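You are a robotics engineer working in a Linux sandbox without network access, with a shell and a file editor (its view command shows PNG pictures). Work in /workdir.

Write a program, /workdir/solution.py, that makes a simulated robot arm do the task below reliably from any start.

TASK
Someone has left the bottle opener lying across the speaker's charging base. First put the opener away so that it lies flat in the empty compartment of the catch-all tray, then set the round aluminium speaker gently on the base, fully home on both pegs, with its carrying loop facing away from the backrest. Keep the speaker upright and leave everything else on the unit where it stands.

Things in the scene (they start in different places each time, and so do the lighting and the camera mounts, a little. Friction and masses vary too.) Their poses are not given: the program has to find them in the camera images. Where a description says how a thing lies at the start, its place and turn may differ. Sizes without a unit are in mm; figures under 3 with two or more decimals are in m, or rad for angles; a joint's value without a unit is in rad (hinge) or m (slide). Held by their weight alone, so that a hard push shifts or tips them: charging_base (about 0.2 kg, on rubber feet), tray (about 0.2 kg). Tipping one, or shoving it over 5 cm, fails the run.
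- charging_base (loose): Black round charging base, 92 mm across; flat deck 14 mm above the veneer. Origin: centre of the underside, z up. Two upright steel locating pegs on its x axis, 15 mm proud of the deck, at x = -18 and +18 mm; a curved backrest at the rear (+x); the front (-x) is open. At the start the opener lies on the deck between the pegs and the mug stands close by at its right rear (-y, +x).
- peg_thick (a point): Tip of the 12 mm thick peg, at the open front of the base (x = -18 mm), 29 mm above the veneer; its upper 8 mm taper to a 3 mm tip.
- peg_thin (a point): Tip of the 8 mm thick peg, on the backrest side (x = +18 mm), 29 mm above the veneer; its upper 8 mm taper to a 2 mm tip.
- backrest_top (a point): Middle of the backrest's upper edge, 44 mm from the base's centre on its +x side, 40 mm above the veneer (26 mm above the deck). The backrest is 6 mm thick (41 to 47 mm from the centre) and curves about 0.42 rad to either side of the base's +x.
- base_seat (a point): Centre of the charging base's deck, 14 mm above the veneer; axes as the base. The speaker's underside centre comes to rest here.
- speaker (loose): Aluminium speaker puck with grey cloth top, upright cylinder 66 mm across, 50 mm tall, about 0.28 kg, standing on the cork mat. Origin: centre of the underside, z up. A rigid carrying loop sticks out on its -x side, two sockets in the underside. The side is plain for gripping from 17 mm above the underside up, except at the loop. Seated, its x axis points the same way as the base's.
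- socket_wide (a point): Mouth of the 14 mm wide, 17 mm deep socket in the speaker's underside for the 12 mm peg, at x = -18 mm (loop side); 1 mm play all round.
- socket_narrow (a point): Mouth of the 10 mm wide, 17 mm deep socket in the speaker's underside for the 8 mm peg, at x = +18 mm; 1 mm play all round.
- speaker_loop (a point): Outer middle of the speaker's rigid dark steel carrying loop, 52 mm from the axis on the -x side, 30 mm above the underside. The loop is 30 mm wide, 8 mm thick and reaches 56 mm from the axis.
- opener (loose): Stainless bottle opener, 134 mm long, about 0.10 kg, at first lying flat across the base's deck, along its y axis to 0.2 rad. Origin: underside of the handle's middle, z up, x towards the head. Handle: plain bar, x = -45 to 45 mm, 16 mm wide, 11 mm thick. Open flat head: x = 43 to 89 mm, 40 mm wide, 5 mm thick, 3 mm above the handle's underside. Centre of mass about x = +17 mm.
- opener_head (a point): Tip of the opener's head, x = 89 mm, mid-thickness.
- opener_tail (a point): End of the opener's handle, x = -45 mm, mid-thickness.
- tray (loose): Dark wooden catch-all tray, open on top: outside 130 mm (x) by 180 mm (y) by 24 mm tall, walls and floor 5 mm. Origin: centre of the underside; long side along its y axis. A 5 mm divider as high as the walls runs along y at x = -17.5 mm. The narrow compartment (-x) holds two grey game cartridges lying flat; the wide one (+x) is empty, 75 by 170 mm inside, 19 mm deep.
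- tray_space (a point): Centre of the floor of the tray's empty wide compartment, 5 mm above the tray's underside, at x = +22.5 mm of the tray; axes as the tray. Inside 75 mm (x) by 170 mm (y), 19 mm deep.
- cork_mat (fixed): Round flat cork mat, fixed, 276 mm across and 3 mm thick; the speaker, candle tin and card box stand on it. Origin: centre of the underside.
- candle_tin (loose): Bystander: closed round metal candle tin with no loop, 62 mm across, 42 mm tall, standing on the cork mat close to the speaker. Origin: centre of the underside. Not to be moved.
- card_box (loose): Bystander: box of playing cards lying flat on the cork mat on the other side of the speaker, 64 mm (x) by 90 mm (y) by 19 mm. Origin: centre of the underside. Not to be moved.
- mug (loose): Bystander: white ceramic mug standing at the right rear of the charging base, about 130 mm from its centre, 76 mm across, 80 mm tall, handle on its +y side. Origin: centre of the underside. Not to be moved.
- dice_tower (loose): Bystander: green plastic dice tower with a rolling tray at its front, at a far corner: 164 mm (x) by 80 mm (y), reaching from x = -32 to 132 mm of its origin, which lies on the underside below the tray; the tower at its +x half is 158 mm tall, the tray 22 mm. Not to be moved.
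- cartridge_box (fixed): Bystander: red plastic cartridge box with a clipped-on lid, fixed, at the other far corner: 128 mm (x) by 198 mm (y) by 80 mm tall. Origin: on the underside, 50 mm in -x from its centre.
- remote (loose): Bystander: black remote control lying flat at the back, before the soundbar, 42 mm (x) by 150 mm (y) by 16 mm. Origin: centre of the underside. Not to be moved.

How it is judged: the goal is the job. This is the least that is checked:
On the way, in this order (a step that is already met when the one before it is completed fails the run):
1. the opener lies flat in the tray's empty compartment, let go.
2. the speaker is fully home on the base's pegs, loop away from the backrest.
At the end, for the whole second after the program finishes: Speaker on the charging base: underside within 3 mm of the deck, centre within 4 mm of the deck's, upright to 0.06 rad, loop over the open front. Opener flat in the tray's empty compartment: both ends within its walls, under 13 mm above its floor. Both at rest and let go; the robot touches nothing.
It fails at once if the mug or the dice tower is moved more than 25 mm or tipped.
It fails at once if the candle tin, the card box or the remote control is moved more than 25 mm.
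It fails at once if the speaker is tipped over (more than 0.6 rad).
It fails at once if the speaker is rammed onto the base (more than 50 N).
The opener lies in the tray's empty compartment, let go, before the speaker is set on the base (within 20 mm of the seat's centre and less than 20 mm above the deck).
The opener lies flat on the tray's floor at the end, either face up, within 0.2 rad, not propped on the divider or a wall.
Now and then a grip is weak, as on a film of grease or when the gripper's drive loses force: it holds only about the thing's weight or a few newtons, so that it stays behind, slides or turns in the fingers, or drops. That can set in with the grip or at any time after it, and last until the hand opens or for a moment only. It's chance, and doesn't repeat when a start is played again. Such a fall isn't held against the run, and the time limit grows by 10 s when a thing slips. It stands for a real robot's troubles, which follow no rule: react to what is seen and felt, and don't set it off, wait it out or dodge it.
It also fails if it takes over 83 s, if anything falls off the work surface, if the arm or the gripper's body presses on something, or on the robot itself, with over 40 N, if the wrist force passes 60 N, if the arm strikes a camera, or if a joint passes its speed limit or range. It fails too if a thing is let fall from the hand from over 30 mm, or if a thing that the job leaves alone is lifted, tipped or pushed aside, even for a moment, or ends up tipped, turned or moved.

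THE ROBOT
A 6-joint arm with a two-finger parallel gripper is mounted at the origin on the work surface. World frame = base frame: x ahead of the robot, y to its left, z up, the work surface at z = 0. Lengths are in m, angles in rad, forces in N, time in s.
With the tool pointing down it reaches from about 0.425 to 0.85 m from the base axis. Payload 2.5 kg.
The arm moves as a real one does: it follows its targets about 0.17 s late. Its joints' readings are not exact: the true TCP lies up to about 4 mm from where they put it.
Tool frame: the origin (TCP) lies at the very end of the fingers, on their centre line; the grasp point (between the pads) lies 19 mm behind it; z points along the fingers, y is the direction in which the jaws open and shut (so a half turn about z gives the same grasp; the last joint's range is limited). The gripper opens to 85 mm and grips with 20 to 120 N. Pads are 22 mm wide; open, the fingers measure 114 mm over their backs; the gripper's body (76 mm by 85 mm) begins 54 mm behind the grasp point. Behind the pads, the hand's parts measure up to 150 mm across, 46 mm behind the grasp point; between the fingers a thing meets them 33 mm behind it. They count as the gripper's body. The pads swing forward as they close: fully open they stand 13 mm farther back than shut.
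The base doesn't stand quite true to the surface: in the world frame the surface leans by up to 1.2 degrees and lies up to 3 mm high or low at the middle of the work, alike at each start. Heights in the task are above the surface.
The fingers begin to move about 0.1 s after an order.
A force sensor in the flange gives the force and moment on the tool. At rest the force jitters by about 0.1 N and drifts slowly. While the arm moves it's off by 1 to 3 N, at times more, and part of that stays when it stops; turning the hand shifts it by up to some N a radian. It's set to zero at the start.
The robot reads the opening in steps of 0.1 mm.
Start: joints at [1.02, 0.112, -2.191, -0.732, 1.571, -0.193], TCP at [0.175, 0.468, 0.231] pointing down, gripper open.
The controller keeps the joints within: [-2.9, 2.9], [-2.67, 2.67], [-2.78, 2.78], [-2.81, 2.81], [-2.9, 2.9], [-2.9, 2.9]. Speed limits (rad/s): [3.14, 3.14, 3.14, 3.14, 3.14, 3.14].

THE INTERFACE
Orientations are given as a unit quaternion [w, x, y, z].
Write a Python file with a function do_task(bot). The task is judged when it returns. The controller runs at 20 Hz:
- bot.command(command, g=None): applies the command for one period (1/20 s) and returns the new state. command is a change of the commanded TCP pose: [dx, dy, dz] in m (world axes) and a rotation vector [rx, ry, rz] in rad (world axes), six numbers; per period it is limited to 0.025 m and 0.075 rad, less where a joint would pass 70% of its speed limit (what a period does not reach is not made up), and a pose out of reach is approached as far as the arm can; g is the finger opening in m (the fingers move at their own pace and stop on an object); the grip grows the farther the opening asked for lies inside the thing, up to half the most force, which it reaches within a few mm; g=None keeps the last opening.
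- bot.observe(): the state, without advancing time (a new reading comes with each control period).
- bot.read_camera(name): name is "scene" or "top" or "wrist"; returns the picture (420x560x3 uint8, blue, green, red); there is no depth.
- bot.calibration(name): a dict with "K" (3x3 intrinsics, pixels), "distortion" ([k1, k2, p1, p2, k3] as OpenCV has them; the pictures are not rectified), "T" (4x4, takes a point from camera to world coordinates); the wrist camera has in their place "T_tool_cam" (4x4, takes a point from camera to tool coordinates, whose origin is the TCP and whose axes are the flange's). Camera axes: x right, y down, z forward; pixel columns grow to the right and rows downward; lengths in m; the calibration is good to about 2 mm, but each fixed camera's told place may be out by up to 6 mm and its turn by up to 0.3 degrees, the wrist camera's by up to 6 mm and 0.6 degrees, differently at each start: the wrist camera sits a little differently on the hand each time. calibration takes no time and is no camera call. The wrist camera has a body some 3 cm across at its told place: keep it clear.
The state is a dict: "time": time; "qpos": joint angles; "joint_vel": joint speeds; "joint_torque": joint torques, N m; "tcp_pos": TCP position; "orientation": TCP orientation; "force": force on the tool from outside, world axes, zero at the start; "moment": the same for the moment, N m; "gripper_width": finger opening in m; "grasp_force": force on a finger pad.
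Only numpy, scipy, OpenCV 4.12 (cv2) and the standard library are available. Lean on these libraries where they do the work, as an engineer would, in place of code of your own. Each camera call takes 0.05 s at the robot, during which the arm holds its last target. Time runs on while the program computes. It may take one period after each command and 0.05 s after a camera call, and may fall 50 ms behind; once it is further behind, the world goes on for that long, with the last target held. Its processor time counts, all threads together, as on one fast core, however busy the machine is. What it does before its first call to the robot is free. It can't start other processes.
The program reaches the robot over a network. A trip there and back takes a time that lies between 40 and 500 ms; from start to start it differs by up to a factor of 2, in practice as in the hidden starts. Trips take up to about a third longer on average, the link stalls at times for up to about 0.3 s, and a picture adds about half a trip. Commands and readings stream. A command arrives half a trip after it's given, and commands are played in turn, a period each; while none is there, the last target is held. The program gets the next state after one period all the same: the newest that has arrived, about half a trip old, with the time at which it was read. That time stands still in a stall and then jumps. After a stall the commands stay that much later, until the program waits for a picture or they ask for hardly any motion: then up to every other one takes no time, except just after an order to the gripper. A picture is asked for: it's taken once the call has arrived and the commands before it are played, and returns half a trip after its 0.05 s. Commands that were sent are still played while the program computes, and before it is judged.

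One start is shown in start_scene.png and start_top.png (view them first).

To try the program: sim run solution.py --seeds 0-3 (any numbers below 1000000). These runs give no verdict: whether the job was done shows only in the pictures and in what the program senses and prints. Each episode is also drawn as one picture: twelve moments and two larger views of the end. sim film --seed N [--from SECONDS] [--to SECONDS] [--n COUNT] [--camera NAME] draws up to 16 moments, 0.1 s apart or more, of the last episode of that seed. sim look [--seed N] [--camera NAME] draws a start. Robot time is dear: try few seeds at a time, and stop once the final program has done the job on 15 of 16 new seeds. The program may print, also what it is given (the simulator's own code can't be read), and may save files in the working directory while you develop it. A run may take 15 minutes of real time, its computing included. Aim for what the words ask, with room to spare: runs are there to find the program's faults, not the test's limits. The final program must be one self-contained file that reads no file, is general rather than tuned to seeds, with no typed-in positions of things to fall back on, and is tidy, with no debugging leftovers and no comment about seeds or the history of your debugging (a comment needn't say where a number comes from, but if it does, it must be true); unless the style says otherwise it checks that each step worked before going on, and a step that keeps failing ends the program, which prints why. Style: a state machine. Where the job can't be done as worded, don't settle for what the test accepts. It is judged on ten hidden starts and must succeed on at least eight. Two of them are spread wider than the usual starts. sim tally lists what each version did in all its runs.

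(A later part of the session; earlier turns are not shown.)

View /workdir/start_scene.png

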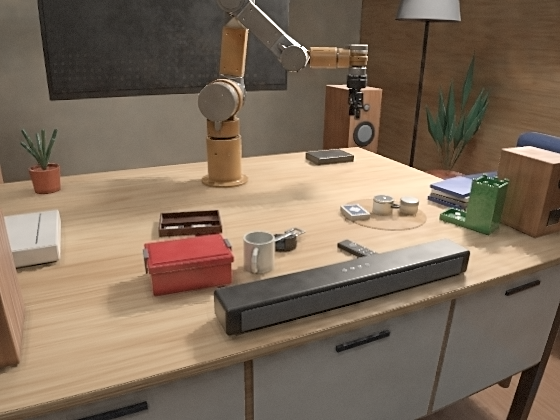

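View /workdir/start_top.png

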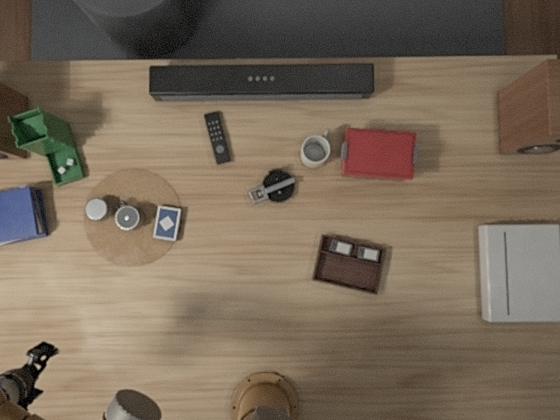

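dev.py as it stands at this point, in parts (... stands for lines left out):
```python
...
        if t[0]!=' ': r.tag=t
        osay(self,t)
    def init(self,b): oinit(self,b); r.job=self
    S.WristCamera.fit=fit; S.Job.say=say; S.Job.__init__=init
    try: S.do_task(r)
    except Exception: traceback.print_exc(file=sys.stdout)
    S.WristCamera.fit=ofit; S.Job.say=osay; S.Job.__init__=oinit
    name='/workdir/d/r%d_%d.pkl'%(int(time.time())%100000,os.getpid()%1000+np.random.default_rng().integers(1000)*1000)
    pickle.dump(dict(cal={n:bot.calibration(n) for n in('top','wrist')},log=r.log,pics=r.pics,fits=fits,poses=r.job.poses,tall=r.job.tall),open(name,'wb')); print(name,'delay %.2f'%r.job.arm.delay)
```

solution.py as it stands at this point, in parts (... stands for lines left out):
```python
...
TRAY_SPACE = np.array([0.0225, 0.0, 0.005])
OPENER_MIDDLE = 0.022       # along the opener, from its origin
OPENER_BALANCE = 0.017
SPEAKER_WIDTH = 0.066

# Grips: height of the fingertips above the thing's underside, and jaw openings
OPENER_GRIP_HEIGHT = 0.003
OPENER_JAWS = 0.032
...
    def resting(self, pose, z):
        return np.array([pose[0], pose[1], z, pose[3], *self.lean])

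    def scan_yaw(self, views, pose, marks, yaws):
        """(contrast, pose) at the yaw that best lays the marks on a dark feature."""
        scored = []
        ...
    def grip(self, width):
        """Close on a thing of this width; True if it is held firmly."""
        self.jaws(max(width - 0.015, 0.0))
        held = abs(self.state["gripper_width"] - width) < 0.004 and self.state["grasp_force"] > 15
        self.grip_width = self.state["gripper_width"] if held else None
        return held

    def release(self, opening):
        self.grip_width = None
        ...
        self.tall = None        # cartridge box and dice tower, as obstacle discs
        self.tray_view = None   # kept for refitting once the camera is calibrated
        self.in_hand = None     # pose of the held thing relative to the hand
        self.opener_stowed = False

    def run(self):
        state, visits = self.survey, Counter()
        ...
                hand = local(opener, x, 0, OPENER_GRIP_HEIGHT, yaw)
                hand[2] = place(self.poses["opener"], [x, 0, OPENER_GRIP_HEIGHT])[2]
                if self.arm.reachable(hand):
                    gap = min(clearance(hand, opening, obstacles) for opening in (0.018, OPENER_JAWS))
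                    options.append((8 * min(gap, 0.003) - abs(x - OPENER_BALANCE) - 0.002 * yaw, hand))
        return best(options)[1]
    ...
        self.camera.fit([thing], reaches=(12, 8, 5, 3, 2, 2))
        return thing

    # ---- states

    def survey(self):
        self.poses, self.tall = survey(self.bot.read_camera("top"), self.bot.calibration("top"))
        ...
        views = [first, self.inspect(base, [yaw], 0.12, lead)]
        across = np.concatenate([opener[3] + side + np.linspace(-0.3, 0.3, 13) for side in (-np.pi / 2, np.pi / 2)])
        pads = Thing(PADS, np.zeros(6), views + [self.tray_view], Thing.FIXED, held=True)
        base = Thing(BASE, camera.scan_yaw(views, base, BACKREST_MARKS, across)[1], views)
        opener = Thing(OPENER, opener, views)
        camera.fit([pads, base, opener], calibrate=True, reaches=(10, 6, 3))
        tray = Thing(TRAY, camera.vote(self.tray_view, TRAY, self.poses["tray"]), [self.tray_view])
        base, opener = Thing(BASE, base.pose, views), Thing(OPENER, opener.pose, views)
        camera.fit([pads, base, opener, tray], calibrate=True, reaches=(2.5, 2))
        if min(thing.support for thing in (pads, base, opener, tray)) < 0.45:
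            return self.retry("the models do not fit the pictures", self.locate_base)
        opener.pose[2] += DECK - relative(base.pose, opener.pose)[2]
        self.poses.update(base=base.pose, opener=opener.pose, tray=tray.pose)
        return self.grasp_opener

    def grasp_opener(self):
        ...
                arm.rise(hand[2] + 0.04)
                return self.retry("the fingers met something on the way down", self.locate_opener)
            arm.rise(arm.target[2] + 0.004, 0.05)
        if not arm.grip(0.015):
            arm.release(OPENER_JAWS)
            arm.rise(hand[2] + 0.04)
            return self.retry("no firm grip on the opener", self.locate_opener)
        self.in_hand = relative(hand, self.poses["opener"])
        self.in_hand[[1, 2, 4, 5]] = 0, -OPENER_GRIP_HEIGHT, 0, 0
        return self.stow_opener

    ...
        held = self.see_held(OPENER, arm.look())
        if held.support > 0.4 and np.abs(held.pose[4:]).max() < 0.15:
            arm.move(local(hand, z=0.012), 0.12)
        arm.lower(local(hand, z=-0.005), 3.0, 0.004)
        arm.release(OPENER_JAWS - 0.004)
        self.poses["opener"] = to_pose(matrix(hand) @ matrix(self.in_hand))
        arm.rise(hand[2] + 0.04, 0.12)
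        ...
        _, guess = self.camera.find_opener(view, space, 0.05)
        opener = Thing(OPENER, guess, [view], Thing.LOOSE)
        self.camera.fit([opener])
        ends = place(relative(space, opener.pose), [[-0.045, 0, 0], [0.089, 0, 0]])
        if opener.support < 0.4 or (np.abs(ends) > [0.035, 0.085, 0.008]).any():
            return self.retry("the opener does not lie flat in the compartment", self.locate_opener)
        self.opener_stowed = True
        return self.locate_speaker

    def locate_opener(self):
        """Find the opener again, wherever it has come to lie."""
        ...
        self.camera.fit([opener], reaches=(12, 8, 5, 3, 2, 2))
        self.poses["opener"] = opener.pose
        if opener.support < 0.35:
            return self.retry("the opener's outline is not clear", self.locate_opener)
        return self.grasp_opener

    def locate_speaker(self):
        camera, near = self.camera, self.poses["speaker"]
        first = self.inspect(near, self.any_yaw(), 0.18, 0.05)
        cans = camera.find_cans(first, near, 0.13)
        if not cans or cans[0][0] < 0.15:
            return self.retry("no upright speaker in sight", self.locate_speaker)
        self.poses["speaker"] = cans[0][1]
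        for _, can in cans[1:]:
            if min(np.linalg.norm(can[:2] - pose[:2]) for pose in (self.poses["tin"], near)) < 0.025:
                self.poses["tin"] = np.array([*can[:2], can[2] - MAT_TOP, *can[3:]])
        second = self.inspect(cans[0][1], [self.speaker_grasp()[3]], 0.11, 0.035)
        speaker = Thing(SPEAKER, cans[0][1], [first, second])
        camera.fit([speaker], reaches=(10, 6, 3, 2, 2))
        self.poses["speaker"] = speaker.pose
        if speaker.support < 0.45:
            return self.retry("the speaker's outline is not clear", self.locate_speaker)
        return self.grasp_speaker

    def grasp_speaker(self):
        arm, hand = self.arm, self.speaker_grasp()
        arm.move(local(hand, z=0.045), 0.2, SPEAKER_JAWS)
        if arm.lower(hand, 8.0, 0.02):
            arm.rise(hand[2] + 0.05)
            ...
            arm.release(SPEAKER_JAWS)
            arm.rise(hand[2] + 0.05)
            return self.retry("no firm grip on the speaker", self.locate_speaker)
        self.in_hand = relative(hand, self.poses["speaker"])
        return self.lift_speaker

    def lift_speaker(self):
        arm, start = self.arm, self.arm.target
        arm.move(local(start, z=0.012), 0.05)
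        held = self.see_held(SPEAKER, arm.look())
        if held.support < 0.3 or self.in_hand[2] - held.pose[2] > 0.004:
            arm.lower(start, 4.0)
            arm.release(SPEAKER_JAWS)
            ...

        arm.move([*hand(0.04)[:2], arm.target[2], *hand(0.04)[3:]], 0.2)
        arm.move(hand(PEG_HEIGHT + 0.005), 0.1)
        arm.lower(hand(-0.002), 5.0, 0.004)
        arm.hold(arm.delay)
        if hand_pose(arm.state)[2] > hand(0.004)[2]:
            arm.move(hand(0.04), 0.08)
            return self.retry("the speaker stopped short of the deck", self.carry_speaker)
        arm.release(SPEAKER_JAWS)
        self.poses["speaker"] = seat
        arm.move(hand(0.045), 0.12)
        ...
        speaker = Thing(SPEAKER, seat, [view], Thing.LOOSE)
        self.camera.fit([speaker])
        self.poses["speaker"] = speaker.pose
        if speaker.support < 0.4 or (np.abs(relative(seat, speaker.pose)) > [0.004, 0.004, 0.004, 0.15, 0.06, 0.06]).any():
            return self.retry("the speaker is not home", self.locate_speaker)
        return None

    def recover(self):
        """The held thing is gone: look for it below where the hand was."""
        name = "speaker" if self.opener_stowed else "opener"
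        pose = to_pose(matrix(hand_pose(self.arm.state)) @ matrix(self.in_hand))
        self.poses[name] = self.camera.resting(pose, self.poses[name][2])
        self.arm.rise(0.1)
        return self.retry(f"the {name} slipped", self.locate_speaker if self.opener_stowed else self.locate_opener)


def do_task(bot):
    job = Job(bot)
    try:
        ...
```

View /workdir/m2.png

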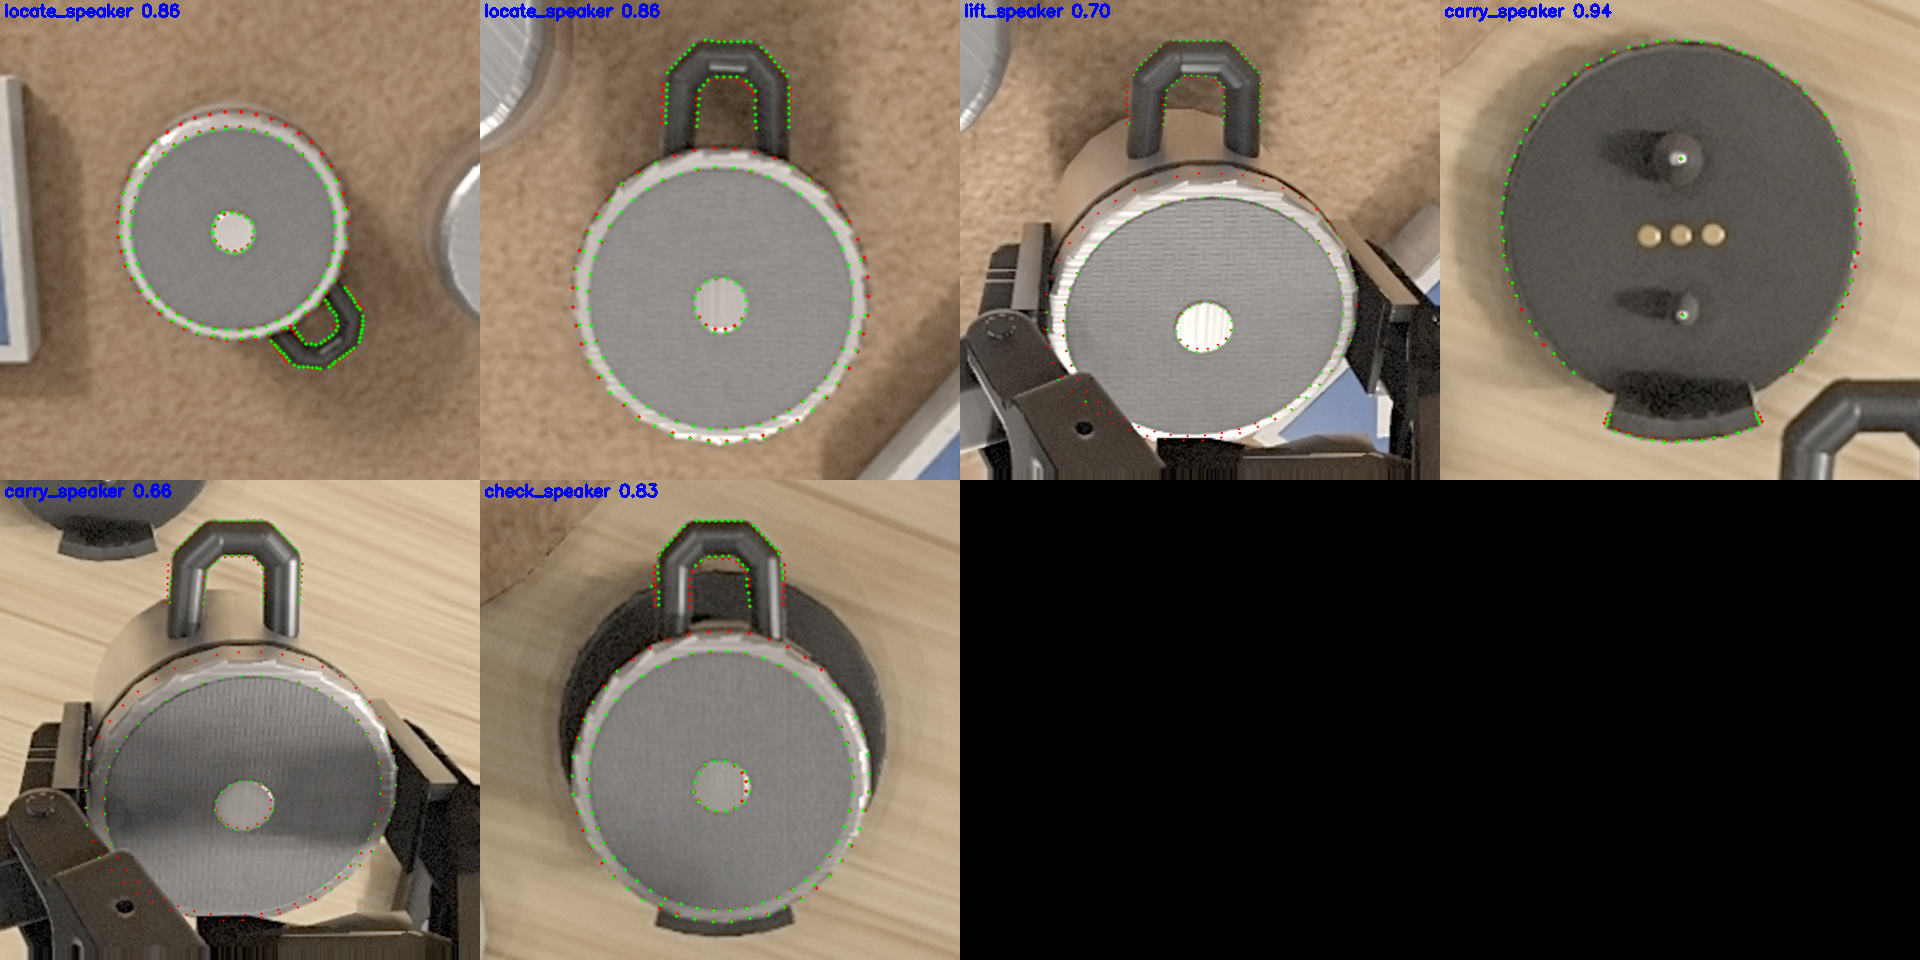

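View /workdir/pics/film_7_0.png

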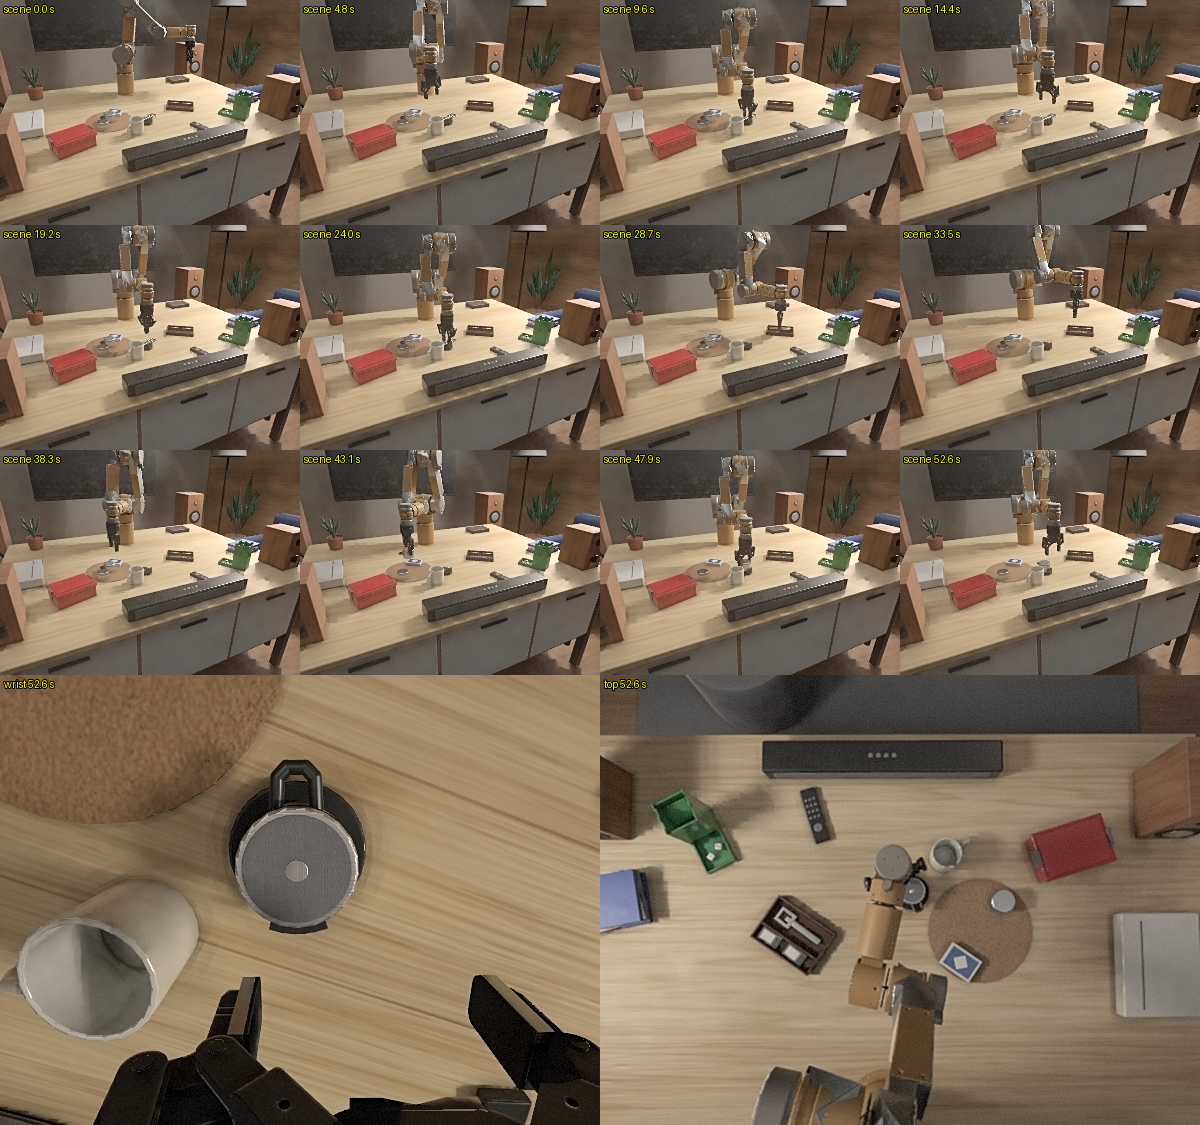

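```bash
cd /workdir; python3 - <<'E'
s=open('solution.py').read()
def rep(a,b):
    global s
    assert s.count(a)==1,(s.count(a),a)
    s=s.replace(a,b)
rep('''        arm.lower(local(hand, z=-0.005), 3.0, 0.004)
''','''        floor = local(hand, z=-0.005)
        if arm.lower(floor, 3.0, 0.003) and arm.target[2] > hand[2] + 0.008:
            self.say("  the opener has turned in the fingers: easing the grip so that it lays itself flat")
            arm.jaws(OPENER_WIDTH - 0.0007)
            arm.lower(floor, 6.0)
''')
rep("arm.grip(0.015)","arm.grip(OPENER_WIDTH)")
rep("SPEAKER_WIDTH = 0.066","OPENER_WIDTH = 0.016\nSPEAKER_WIDTH = 0.066")
rep("for opening in (0.018, OPENER_JAWS)","for opening in (OPENER_WIDTH, OPENER_JAWS)")
rep('''        held = abs(self.state["gripper_width"] - width) < 0.004 and self.state["grasp_force"] > 15
        self.grip_width = self.state["gripper_width"] if held else None
        return held
''','''        held = abs(self.state["gripper_width"] - width) < 0.005 and self.firm()
        self.grip_width = self.state["gripper_width"] if held else None
        return held

    def firm(self):
        return self.state["grasp_force"] > 25
''')
rep('''        ends = place(relative(space, opener.pose), [[-0.045, 0, 0], [0.089, 0, 0]])
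        if opener.support < 0.4 or (np.abs(ends) > [0.035, 0.085, 0.008]).any():
            return self.retry("the opener does not lie flat in the compartment", self.locate_opener)
        self.opener_stowed = True
        return self.locate_speaker
''','''        if opener.support < 0.4 or not self.in_tray(opener.pose):
            return self.retry("the opener does not lie flat in the compartment", self.locate_opener)
        return self.locate_speaker
''')
rep('''            return self.retry("the opener's outline is not clear", self.locate_opener)
        return self.grasp_opener
''','''            return self.retry("the opener's outline is not clear", self.locate_opener)
        return self.locate_speaker if self.in_tray(opener.pose) else self.grasp_opener
''')
rep('''    # ---- states
''','''    def in_tray(self, opener):
        corners = [[-0.045, 0, 0], [0.089, -0.02, 0], [0.089, 0.02, 0]]
        corners = place(relative(local(self.poses["tray"], *TRAY_SPACE), opener), corners)
        return (np.abs(corners) < [0.040, 0.087, 0.009]).all()

    def is_home(self, speaker):
        offset = relative(local(self.poses["base"], z=DECK), speaker)
        return (np.abs(offset) < [0.004, 0.004, 0.004, 0.15, 0.06, 0.06]).all()

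    # ---- states
''')
rep('''        self.opener_stowed = False
''','''        self.held = None        # its name
''')
rep('''        self.in_hand = relative(hand, self.poses["opener"])
''','''        self.held, self.in_hand = "opener", relative(hand, self.poses["opener"])
''')
rep('''        self.in_hand = relative(hand, self.poses["speaker"])
''','''        self.held, self.in_hand = "speaker", relative(hand, self.poses["speaker"])
''')
a=s.index("    def recover(self)"); b=s.index("def do_task")
s=s[:a]+'''    def recover(self):
        """The held thing is gone: look for it below where the hand was."""
        pose = to_pose(matrix(hand_pose(self.arm.state)) @ matrix(self.in_hand))
        self.poses[self.held] = self.camera.resting(pose, self.poses[self.held][2])
        self.arm.rise(0.1)
        return self.retry(f"the {self.held} slipped", getattr(self, f"locate_{self.held}"))


'''+s[b:]
rep('''        speaker = Thing(SPEAKER, cans[0][1], [first, second])
        camera.fit([speaker], reaches=(10, 6, 3, 2, 2))
''','''        speaker = Thing(SPEAKER, cans[0][1], [first, second], Thing.LOOSE)
        camera.fit([speaker], reaches=(12, 8, 5, 3, 2, 2))
''')
rep('''self.locate_speaker)
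        return self.grasp_speaker
''','''self.locate_speaker)
        if self.is_home(speaker.pose):
            return None
        if np.linalg.norm(speaker.pose[4:] - camera.lean) < 0.07:
            self.poses["speaker"] = camera.level(speaker.pose, SPEAKER_HEIGHT)
        return self.grasp_speaker
''')
rep("SPEAKER_WIDTH = 0.066\n","SPEAKER_WIDTH = 0.066\nSPEAKER_HEIGHT = 0.05\n")
rep('''    def scan_yaw(''','''    def level(self, pose, height):
        """The pose stood square on the surface, turning it about the point `height` up its axis."""
        return local(np.array([*place(pose, [0, 0, height]), pose[3], *self.lean]), z=-height)

    def scan_yaw(''')
rep("if held.support < 0.3 or self.in_hand[2] - held.pose[2] > 0.004:","if not arm.firm() or held.support < 0.3 or self.in_hand[2] - held.pose[2] > 0.004:")
rep('''        arm.lower(hand(-0.002), 5.0, 0.004)
        arm.hold(arm.delay)
        if hand_pose(arm.state)[2] > hand(0.004)[2]:
            arm.move(hand(0.04), 0.08)
            return self.retry("the speaker stopped short of the deck", self.carry_speaker)
''','''        if not arm.lower(hand(0.004), 5.0, 0.004):
            arm.lower(hand(-0.004), 4.0, 0.0015)
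        if arm.target[2] > hand(0.003)[2]:
            view = arm.look()
            self.in_hand = self.see_held(SPEAKER, view).pose
            if view.hand[2] > hand(0.004)[2]:
                arm.move(hand(0.04), 0.08)
                return self.retry("the speaker stopped short of the deck", self.carry_speaker)
''')
rep("speaker.support < 0.4 or (np.abs(relative(seat, speaker.pose)) > [0.004, 0.004, 0.004, 0.15, 0.06, 0.06]).any():","speaker.support < 0.4 or not self.is_home(speaker.pose):")
rep('''        base = Thing(BASE, camera.scan_yaw(views, base, BACKREST_MARKS, across)[1], views)
        opener = Thing(OPENER, opener, views)
''','''        base = Thing(BASE, camera.scan_yaw(views, base, BACKREST_MARKS, across)[1], views, Thing.SMALL)
        opener = Thing(OPENER, opener, views, Thing.SMALL)
''')
rep("base, opener = Thing(BASE, base.pose, views), Thing(OPENER, opener.pose, views)","base, opener = (Thing(thing.model, thing.pose, views, Thing.SMALL) for thing in (base, opener))")
rep('''        opener.pose[2] += DECK - relative(base.pose, opener.pose)[2]
        self.poses.update(base=base.pose, opener=opener.pose, tray=tray.pose)
''','''        base, opener = camera.level(base.pose, DECK), camera.level(opener.pose, 0.007)
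        opener[2] += DECK - relative(base, opener)[2]
        self.poses.update(base=base, opener=opener, tray=tray.pose)
''')
rep('''    LOOSE =''','''    SMALL = (0.02, 0.02, 0.01, 0.2, 0.03, 0.03)         # too small to tell the surface's lean
    LOOSE =''')
open('solution.py','w').write(s)

s=open('dev.py').read()
rep("    S.WristCamera.fit=fit;","""    olow=S.Arm.lower
    def lower(self,goal,*a):
        n=len(r.log); hit=olow(self,goal,*a); F=np.array([l[3]['force'] for l in r.log[n:]]); F=F-F[7]
        print('         lower hit',hit,'z %.1f above goal %.1f'%(self.target[2]*1e3,(self.target[2]-goal[2])*1e3),'maxF',np.abs(F[7:]).max(0)); return hit
    S.Arm.lower=lower
    if os.path.exists('/workdir/touch'): S.OPENER_GRIP_HEIGHT=-0.003
    S.WristCamera.fit=fit;""")
rep("    S.WristCamera.fit=ofit;","    S.Arm.lower=olow; S.WristCamera.fit=ofit;")
open('dev.py','w').write(s)
E
cat > devtouch.py <<'E'
import sys; sys.path.insert(0,'/workdir')
import dev, solution as S, numpy as np
og=S.Job.grasp_opener; done=[]
def grasp_opener(self):
    if self not in done:
        done.append(self); hand=self.opener_grasp(); self.travel(S.local(hand,z=0.05),S.OPENER_JAWS); self.arm.move(S.local(hand,z=0.008),0.1)
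        print('   TOUCH: deck expected at tcp z %.1f'%((hand[2]-S.OPENER_GRIP_HEIGHT-S.tip_setback(S.OPENER_JAWS))*1e3))
        self.arm.lower(S.local(hand,z=-0.009),3.0,0.0015); self.arm.rise(hand[2]+0.05)
    return og(self)
S.Job.grasp_opener=grasp_opener
do_task=dev.do_task
E
sim run devtouch.py --seeds 1-4
```

```text
seed 1: ran (46.38 s, 0.81 s of it while the program computed)
  peaks (forces smoothed over 0.04 s; joint_speed as a share of its limit): {'wrist_N': 11.09, 'joint_speed': 0.52}
  printed:
      0.0 s  survey
      0.0 s  locate_tray
             errors [ 1.6 -3.5 -0.2 -2.9 -0.3 -1.8  0.   0. ]
             TRAY  [ 479.7  339.8   -1.2 4872.8   -3.1   13.9] moved [ 0.7 -0.2 -1.2 -6.6] sup 0.91 cpu 0.03
             errors [ 1.4 -3.2 -0.1 -4.3 -1.8 -1.1 -3.  13.5]
      2.1 s  locate_base
             BASE  [ 565.9  -25.    -2.5 -311.7  -15.2   47. ] moved [ -0.6   0.5  -2.5 -45.7] sup 0.96 cpu 0.09
             OPENER  [ 568.7  -19.7   11.6 1194.8  -28.5   11.5] moved [ -0.1   0.3  -2.5 -10. ] sup 0.83 cpu 0.09
             errors [ 1.5 -3.5 -0.1 -3.6 -2.  -2.9 -5.3  7.1]
             BASE  [ 565.8  -25.    -2.6 -314.1  -16.9   51.9] moved [-0.1 -0.  -0.1 -2.4] sup 0.96 cpu 0.08
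             OPENER  [ 568.7  -19.7   12.2 1194.1  -52.4   13.4] moved [ 0.   0.   0.6 -0.6] sup 0.92 cpu 0.08
             TRAY  [ 479.6  340.    -1.2 4870.3   -3.2   17. ] moved [-0.   0.2 -0.  -2.5] sup 0.90 cpu 0.08
             errors [ 1.5 -3.6 -0.1 -3.4 -1.9 -3.5 -5.4  9.9]
      6.6 s  grasp_opener
       TOUCH: deck expected at tcp z 9.3
             lower hit True z 12.8 above goal 7.7 maxF [4.4 0.7 7.5]
             lower hit False z 14.1 above goal 0.0 maxF [1.1 0.8 0.8]
     15.0 s  stow_opener
             OPENER held [-16.5  -0.3  -1.9  -0.6  14.6   1.8] moved [-0.5 -0.3  1.1 -0.6] sup 0.77 cpu 0.02
             lower hit True z 4.8 above goal 2.9 maxF [1.2 1.3 3.4]
     21.8 s  check_opener
             OPENER  [461.4 313.5   2.9 146.6 -37.5  21.3] moved [ -0.1   1.2  -1.2 -11. ] sup 0.70 cpu 0.02
     23.0 s  locate_speaker
             SPEAKER  [ 366.9 -383.1    7.3 1427.5  -21.8   -7.4] moved [  1.9  -1.1   7.3 -56. ] sup 0.86 cpu 0.03
     28.8 s  grasp_speaker
             lower hit False z 22.5 above goal -0.0 maxF [1.6 1.3 1.3]
     31.6 s  lift_speaker
             SPEAKER held [    1.6    -0.3   -14.  -2771.5   -15.3    -7.1] moved [ 1.6 -0.3  1.2 21. ] sup 0.72 cpu 0.02
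     32.5 s  carry_speaker
             BASE  [ 566.8  -25.2   -1.7 -361.5   -5.4   10. ] moved [ 2.   1.2  1.  32.7] sup 0.83 cpu 0.02
             SPEAKER held [    0.3     0.3   -13.5 -2777.9    -5.8    19.7] moved [-1.3  0.6  0.5 -6.3] sup 0.72 cpu 0.02
     37.3 s  seat_speaker
             lower hit False z 29.7 above goal 0.0 maxF [0.6 1.  1.7]
             lower hit True z 29.6 above goal 7.8 maxF [4.  1.9 7.2]
             SPEAKER held [    0.      0.8   -13.5 -2779.      4.2    24.6] moved [-0.2  0.5 -0.  -1.1] sup 0.61 cpu 0.02
     43.6 s  check_speaker
             SPEAKER  [ 566.9  -24.8   14.9 -355.3  -11.3   29. ] moved [-0.1  0.3  2.6  6.2] sup 0.84 cpu 0.02
     45.0 s  done: the opener is in the tray and the speaker is home
    /workdir/d/r23728_7516.pkl delay 0.33
seed 2: ran (63.62 s, 1.13 s of it while the program computed)
  peaks (forces smoothed over 0.04 s; joint_speed as a share of its limit): {'wrist_N': 15.13, 'joint_speed': 0.48}
  printed:
      0.0 s  survey
      0.0 s  locate_tray
             errors [ 3.9  0.9  1.2  3.2 -0.1  2.9  0.   0. ]
             TRAY  [ 431.2  273.2   -1.5 1707.4   -7.    15.2] moved [ 0.2  0.2 -1.5 -3. ] sup 0.85 cpu 0.03
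             errors [ 3.7  1.1  1.3  1.8 -2.5  3.5 -6.8 14.8]
      2.3 s  locate_base
             BASE  [ 503.7 -295.4   -0.3 -211.6  -22.3   37. ] moved [ -0.8   1.1  -0.3 -58.3] sup 0.96 cpu 0.10
             OPENER  [ 504.9 -290.8   13.6 1512.     6.2   15.4] moved [-0.7  1.6 -0.5 -5.4] sup 0.70 cpu 0.10
             errors [ 3.8  0.8  1.3  3.9 -1.6  2.5 -1.9  6.4]
             BASE  [ 503.6 -295.5   -0.4 -211.1  -26.    38.7] moved [-0.  -0.1 -0.1  0.6] sup 0.96 cpu 0.09
             OPENER  [ 504.6 -290.9   14.  1510.8    4.6   33.2] moved [-0.3 -0.1  0.4 -1.2] sup 0.82 cpu 0.09
             TRAY  [ 430.8  273.1   -1.5 1706.8   -9.9   20.9] moved [ 0.6 -0.1 -0.  -0.6] sup 0.86 cpu 0.09
             errors [ 3.8  0.9  1.3  3.5 -1.5  3.1 -4.7 11.7]
      7.2 s  grasp_opener
       TOUCH: deck expected at tcp z 11.6
             lower hit True z 15.4 above goal 7.9 maxF [2.9 3.2 7.1]
             lower hit False z 16.5 above goal 0.0 maxF [1.3 1.3 0.5]
     15.5 s  stow_opener
             OPENER held [-21.3  -0.9  -3.9  10.7 -73.6 -38.2] moved [-1.3 -0.9 -0.9 10.7] sup 0.66 cpu 0.02
             lower hit True z 6.3 above goal 4.9 maxF [1.4 1.4 6. ]
     23.3 s  check_opener
             OPENER  [405.4 292.7   3.7 133.7  -9.4 -34.5] moved [-0.6  0.2  0.1  2.8] sup 0.55 cpu 0.02
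     24.5 s  locate_speaker
             SPEAKER  [ 483.    12.     3.5 2014.3    0.8  -17. ] moved [  1.5   0.    3.5 -80.1] sup 0.86 cpu 0.03
     28.2 s  grasp_speaker
             lower hit False z 18.7 above goal 0.0 maxF [1.1 2.  1.1]
     31.1 s  lift_speaker
             SPEAKER held [   0.8   -1.1  -14.  3175.2  -26.6    8.3] moved [ 0.8 -1.1  1.2 33.6] sup 0.66 cpu 0.02
     32.0 s  carry_speaker
             BASE  [ 504.2 -296.4    1.2 -182.6   -4.7   12. ] moved [ -1.3   0.3   1.6 -51.5] sup 0.96 cpu 0.02
             SPEAKER held [   0.2    1.   -13.3 3150.7   15.3   31. ] moved [ -0.7   2.1   0.7 -24.5] sup 0.68 cpu 0.02
     35.0 s  seat_speaker
             lower hit False z 32.5 above goal 0.0 maxF [1.  1.2 1. ]
             lower hit True z 32.4 above goal 7.9 maxF [3.  3.5 7.2]
             SPEAKER held [  -1.1    2.5  -12.1 3127.5   43.8   70.4] moved [ -1.2   1.5   1.2 -23.3] sup 0.50 cpu 0.02
     40.2 s    the speaker stopped short of the deck
     40.2 s  carry_speaker
             BASE  [ 503.8 -295.6    1.2 -182.7   -4.7   12. ] moved [ -0.4   0.8   0.  -80.1] sup 0.96 cpu 0.02
             SPEAKER held [  -0.3    1.9  -12.7 3138.4   31.9   47.4] moved [ 0.7 -0.6 -0.5 10.9] sup 0.66 cpu 0.03
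     41.5 s  seat_speaker
             lower hit True z 32.9 above goal 0.9 maxF [5.3 5.4 9.8]
             SPEAKER held [  -0.3    1.8  -12.6 3138.4   29.7   46. ] moved [ 0.1 -0.1  0.1 -0. ] sup 0.50 cpu 0.02
     45.7 s    the speaker stopped short of the deck
     45.7 s  carry_speaker
             BASE  [ 503.5 -294.2    1.1 -159.8   -4.7   12. ] moved [ -0.2   1.5  -0.1 -97.1] sup 0.96 cpu 0.03
             SPEAKER held [  -0.3    1.9  -12.7 3139.1   31.3   46.5] moved [-0.1  0.  -0.1  0.7] sup 0.69 cpu 0.04
     47.0 s  seat_speaker
             lower hit True z 33.0 above goal 1.1 maxF [5.9 3.8 9.7]
             SPEAKER held [  -0.9    2.4  -12.3 3129.3   41.4   64.3] moved [-0.5  0.5  0.5 -9.8] sup 0.48 cpu 0.02
     51.1 s    the speaker stopped short of the deck
     51.1 s  carry_speaker
             BASE  [ 503.  -292.     1.1 -134.    -4.7   12. ] moved [ -0.5   0.6  -0.  -54.2] sup 0.91 cpu 0.02
             SPEAKER held [  -0.5    2.1  -12.5 3135.5   34.5   53.6] moved [ 0.3 -0.3 -0.3  6.3] sup 0.66 cpu 0.02
     52.5 s  seat_speaker
             lower hit True z 33.1 above goal 1.4 maxF [5.5 4.2 9.8]
             SPEAKER held [  -1.3    2.6  -12.1 3124.1   47.1   76.3] moved [ -0.7   0.6   0.5 -11.5] sup 0.47 cpu 0.02
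     56.6 s    the speaker stopped short of the deck
     56.6 s  carry_speaker
             BASE  [ 502.1 -289.7    1.3 -105.8   -4.7   12. ] moved [ -0.9   0.9   0.2 -51.9] sup 0.95 cpu 0.03
             SPEAKER held [  -0.7    2.2  -12.4 3132.9   36.5   57.7] moved [ 0.6 -0.4 -0.3  8.9] sup 0.63 cpu 0.04
     58.0 s  seat_speaker
             lower hit True z 33.2 above goal 1.4 maxF [6.1 3.8 9.4]
             SPEAKER held [  -1.7    3.1  -11.7 3116.4   57.8   91. ] moved [ -1.    0.9   0.7 -16.5] sup 0.50 cpu 0.02
     62.2 s    the speaker stopped short of the deck
     62.2 s  giving up: 'carry_speaker' failed 5 times
    /workdir/d/r23743_195518.pkl delay 0.33
seed 3: ran (51.99 s, 1.03 s of it while the program computed)
  peaks (forces smoothed over 0.04 s; joint_speed as a share of its limit): {'wrist_N': 22.31, 'joint_speed': 0.45}
  printed:
      0.0 s  survey
      0.0 s  locate_tray
             errors [-1.   0.6 -1.7 -2.1 -0.4 -1.5  0.   0. ]
             TRAY  [346.2 362.9   0.4 111.3  -5.9   8.4] moved [ 0.2 -0.1  0.4 -1.2] sup 0.88 cpu 0.03
             errors [-1.2  0.8 -1.6 -2.9 -2.1 -1.2 -5.7  8.2]
      1.8 s  locate_base
             BASE  [466.3  43.4  -1.6  68.5 -32.6  35.6] moved [  0.8   1.9  -1.6 -81.5] sup 0.94 cpu 0.10
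             OPENER  [ 466.8   50.2   12.4 1588.2  -23.1   -9.9] moved [ 1.2  0.6 -1.7 17.4] sup 0.68 cpu 0.10
             errors [-1.5  0.9 -1.5 -4.6 -4.8 -2.2 -6.8  3.1]
             BASE  [466.3  43.3  -1.8  68.3 -35.5  37.6] moved [-0.  -0.1 -0.1 -0.3] sup 0.97 cpu 0.09
             OPENER  [ 466.9   50.3   11.9 1587.7  -23.6  -33.8] moved [ 0.   0.1 -0.5 -0.5] sup 0.81 cpu 0.09
             TRAY  [346.9 363.3   0.1 110.8  -4.7   8.3] moved [-0.3  0.4 -0.3 -0.5] sup 0.90 cpu 0.09
             errors [-1.6  1.  -1.5 -5.2 -5.4 -1.3 -5.5  2.9]
      6.0 s  grasp_opener
       TOUCH: deck expected at tcp z 10.3
             lower hit True z 14.8 above goal 8.6 maxF [3.9 1.  5.9]
             lower hit False z 15.1 above goal 0.0 maxF [0.9 0.6 0.7]
     14.2 s  stow_opener
     14.7 s  recover
     14.9 s    the opener slipped
     14.9 s  locate_opener
             OPENER  [ 464.6   48.9   12.5 1582.8  -19.2  258.1] moved [-0.2  0.5  9.1 12. ] sup 0.73 cpu 0.03
     17.6 s  grasp_opener
             lower hit False z 15.1 above goal -0.0 maxF [3.4 0.9 3.8]
     21.0 s  stow_opener
             OPENER held [-16.9  -0.9  -2.   30.7   1.1  -7. ] moved [-0.9 -0.9  1.  30. ] sup 0.63 cpu 0.04
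             lower hit True z 6.1 above goal 3.3 maxF [0.7 1.1 3.6]
     27.4 s  check_opener
             OPENER  [ 367.3  342.1    4.  1673.5  -16.6   21.9] moved [-0.3  0.1 -1.  -1.5] sup 0.53 cpu 0.02
     28.6 s  locate_speaker
             SPEAKER  [ 408.1 -342.5    5.1    4.9    3.    46.3] moved [ -2.4   1.    5.1 -82.3] sup 0.83 cpu 0.03
     36.0 s  grasp_speaker
             lower hit False z 20.2 above goal 0.0 maxF [1.  0.9 1. ]
     39.0 s  lift_speaker
             SPEAKER held [   0.3   -0.7  -12.4 2804.2  -20.    -4.1] moved [ 0.3 -0.7  2.8 11.7] sup 0.63 cpu 0.02
     39.9 s  carry_speaker
             BASE  [468.1  42.1  -0.2  43.9  -5.6   3.1] moved [ -0.2   1.3   1.6 -24.3] sup 0.90 cpu 0.03
             SPEAKER held [   0.8    0.4  -12.8 2787.6   -0.7  -16.4] moved [  0.5   1.1  -0.4 -16.6] sup 0.63 cpu 0.02
     43.0 s  seat_speaker
             lower hit False z 30.6 above goal 0.0 maxF [0.7 0.8 1. ]
             lower hit True z 29.6 above goal 7.0 maxF [1.5 1.6 6.8]
             SPEAKER held [   1.6   -0.   -12.8 2797.6   -7.8  -35.4] moved [ 0.8 -0.4  0.1 10.1] sup 0.61 cpu 0.02
     49.3 s  check_speaker
             SPEAKER  [466.9  42.2  16.6  47.2  -2.4  35. ] moved [-1.3  0.   2.8  3.3] sup 0.83 cpu 0.04
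     50.6 s  done: the opener is in the tray and the speaker is home
    /workdir/d/r23738_936517.pkl delay 0.32
seed 4: ran (78.53 s, 1.46 s of it while the program computed)
  peaks (forces smoothed over 0.04 s; joint_speed as a share of its limit): {'wrist_N': 27.76, 'joint_speed': 0.41}
  printed:
      0.0 s  survey
      0.0 s  locate_tray
             errors [-1.6  0.6  5.3 -2.8  1.5 -3.   0.   0. ]
             TRAY  [ 517.   310.5  -12.3 4301.3   17.1   -2.9] moved [-0.  -0.5 -0.3  0. ] sup 0.84 cpu 0.03
             errors [-1.2  0.7  5.  -3.5  5.2 -2.8 16.6 -2.8]
      2.4 s  locate_base
             BASE  [ 507.7 -352.4    0.2 -417.2  -19.5   36.2] moved [  1.2   1.1   0.2 -28.8] sup 0.97 cpu 0.10
             OPENER  [ 512.2 -342.5   13.9 1283.3  -14.1   14.2] moved [2.  0.3 0.3 1. ] sup 0.73 cpu 0.10
             errors [-2.4  0.3  5.9 -2.6 -6.2 -5.1 -4.1  6.1]
             BASE  [ 507.6 -352.4    0.2 -419.6  -20.8   39.7] moved [-0.1 -0.  -0.  -2.4] sup 0.96 cpu 0.08
             OPENER  [ 511.9 -342.7   16.  1276.5  -29.2   17.9] moved [-0.2 -0.1  2.1 -6.8] sup 0.84 cpu 0.08
             TRAY  [ 517.8  313.1  -12.  4299.    31.    -8.3] moved [-0.2  0.7  0.3 -2.3] sup 0.84 cpu 0.08
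             errors [-2.3  0.1  5.9 -1.9 -5.8 -6.3  9.4  0.7]
      7.5 s  grasp_opener
       TOUCH: deck expected at tcp z 12.6
             lower hit True z 15.6 above goal 7.2 maxF [2.1 3.2 4.4]
             lower hit False z 17.4 above goal 0.0 maxF [0.5 1.3 0.9]
     15.9 s  stow_opener
             OPENER held [-16.4  -0.3  -3.6   7.   44.1 -13.4] moved [-0.4 -0.3 -0.6  7. ] sup 0.61 cpu 0.03
             lower hit True z 6.4 above goal 16.1 maxF [2.  0.7 5.2]
     21.2 s    the opener has turned in the fingers: easing the grip so that it lays itself flat
             lower hit True z 5.8 above goal 15.5 maxF [ 2.7  1.7 11.4]
     23.5 s  check_opener
             OPENER  [ 532.   283.3    1.6 2725.3   41.    43.1] moved [-0.8 -0.1  9.4  3. ] sup 0.53 cpu 0.02
     24.7 s    the opener does not lie flat in the compartment
     24.7 s  locate_opener
             OPENER  [ 531.4  282.7    0.5 2721.    37.8   45.5] moved [ 0.5 -0.8 -4.6 -1.2] sup 0.74 cpu 0.03
     27.2 s  grasp_opener
             lower hit False z 4.4 above goal 0.0 maxF [0.7 2.1 1.5]
     30.4 s  stow_opener
             OPENER held [-14.7  -0.1  -1.5  -3.9  35.4 -24.5] moved [ 1.3 -0.1  1.5 -3.7] sup 0.57 cpu 0.02
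             lower hit True z 4.4 above goal 14.1 maxF [3.  1.9 7.7]
     33.7 s    the opener has turned in the fingers: easing the grip so that it lays itself flat
             lower hit True z 4.1 above goal 13.8 maxF [5.2 2.4 9.9]
     35.8 s  check_opener
             OPENER  [ 525.7  277.2    1.7 2713.    29.    45.7] moved [ 0.9 -0.2  9.5 -9.2] sup 0.54 cpu 0.02
     37.0 s    the opener does not lie flat in the compartment
     37.0 s  locate_opener
             OPENER  [ 524.9  276.3    0.7 2701.7   50.    41.4] moved [  0.   -1.1  -4.4 -20.5] sup 0.78 cpu 0.03
     39.6 s  grasp_opener
             lower hit False z 4.6 above goal -0.0 maxF [0.8 1.1 1.1]
     42.9 s  stow_opener
             OPENER held [-15.   -0.1  -1.5   0.1  38.5 -25.7] moved [ 1.  -0.1  1.5  0.3] sup 0.67 cpu 0.02
             lower hit True z 4.4 above goal 14.2 maxF [4.  1.1 6.4]
     46.2 s    the opener has turned in the fingers: easing the grip so that it lays itself flat
             lower hit True z 4.1 above goal 13.9 maxF [ 7.5  3.2 11.3]
     48.5 s  check_opener
             OPENER  [ 525.8  277.2    2.2 2717.8   42.7   43.2] moved [-1.  -0.2 10.  -4.4] sup 0.63 cpu 0.02
     49.7 s    the opener does not lie flat in the compartment
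     49.7 s  locate_opener
             OPENER  [ 525.2  276.6    0.7 2714.2   49.1   47.8] moved [ 0.3 -0.9 -4.4 -8. ] sup 0.76 cpu 0.03
     52.1 s  grasp_opener
             lower hit False z 4.7 above goal 0.0 maxF [1.1 0.9 1.3]
     55.3 s  stow_opener
             OPENER held [-15.1  -0.1  -1.7   2.9  55.4 -27.4] moved [ 0.9 -0.1  1.3  3.1] sup 0.61 cpu 0.02
             lower hit True z 4.5 above goal 14.2 maxF [3.3 0.8 8.1]
     58.8 s    the opener has turned in the fingers: easing the grip so that it lays itself flat
             lower hit True z 4.2 above goal 13.9 maxF [ 7.3  3.3 14.6]
     60.9 s  check_opener
             OPENER  [ 526.6  279.5    2.1 2739.7   21.8   55.3] moved [-0.4 -0.4  9.9 -9.2] sup 0.61 cpu 0.02
     62.1 s    the opener does not lie flat in the compartment
     62.1 s  locate_opener
             OPENER  [ 525.8  278.5    0.3 2730.    37.7   48. ] moved [  0.8  -1.5  -4.8 -18.9] sup 0.76 cpu 0.03
     64.6 s  grasp_opener
             lower hit False z 4.2 above goal 0.0 maxF [1.1 1.2 1. ]
     67.8 s  stow_opener
             OPENER held [-14.6   0.   -1.4  -2.5  51.6 -23.8] moved [ 1.4  0.   1.6 -2.3] sup 0.53 cpu 0.03
             lower hit True z 4.4 above goal 14.1 maxF [3.1 2.  6.3]
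     71.3 s    the opener has turned in the fingers: easing the grip so that it lays itself flat
             lower hit True z 4.1 above goal 13.9 maxF [ 7.   3.  14.8]
     73.4 s  check_opener
             OPENER  [ 526.9  279.3    1.8 2717.2   44.    34.1] moved [ 0.  -0.2  9.6 -5.1] sup 0.74 cpu 0.02
     74.6 s    the opener does not lie flat in the compartment
     74.6 s  locate_opener
             OPENER  [ 526.4  279.3    0.  2723.    43.3   35.4] moved [-0.4 -0.2 -5.   0.8] sup 0.84 cpu 0.03
     77.1 s  giving up: 'grasp_opener' failed 5 times
    /workdir/d/r23754_731519.pkl delay 0.31
seed 1 drawn, picture: /workdir/pics/film_11_1.png
seed 2 drawn, picture: /workdir/pics/film_11_2.png
seed 3 drawn, picture: /workdir/pics/film_11_3.png
seed 4 drawn, picture: /workdir/pics/film_11_4.png
4 run
```

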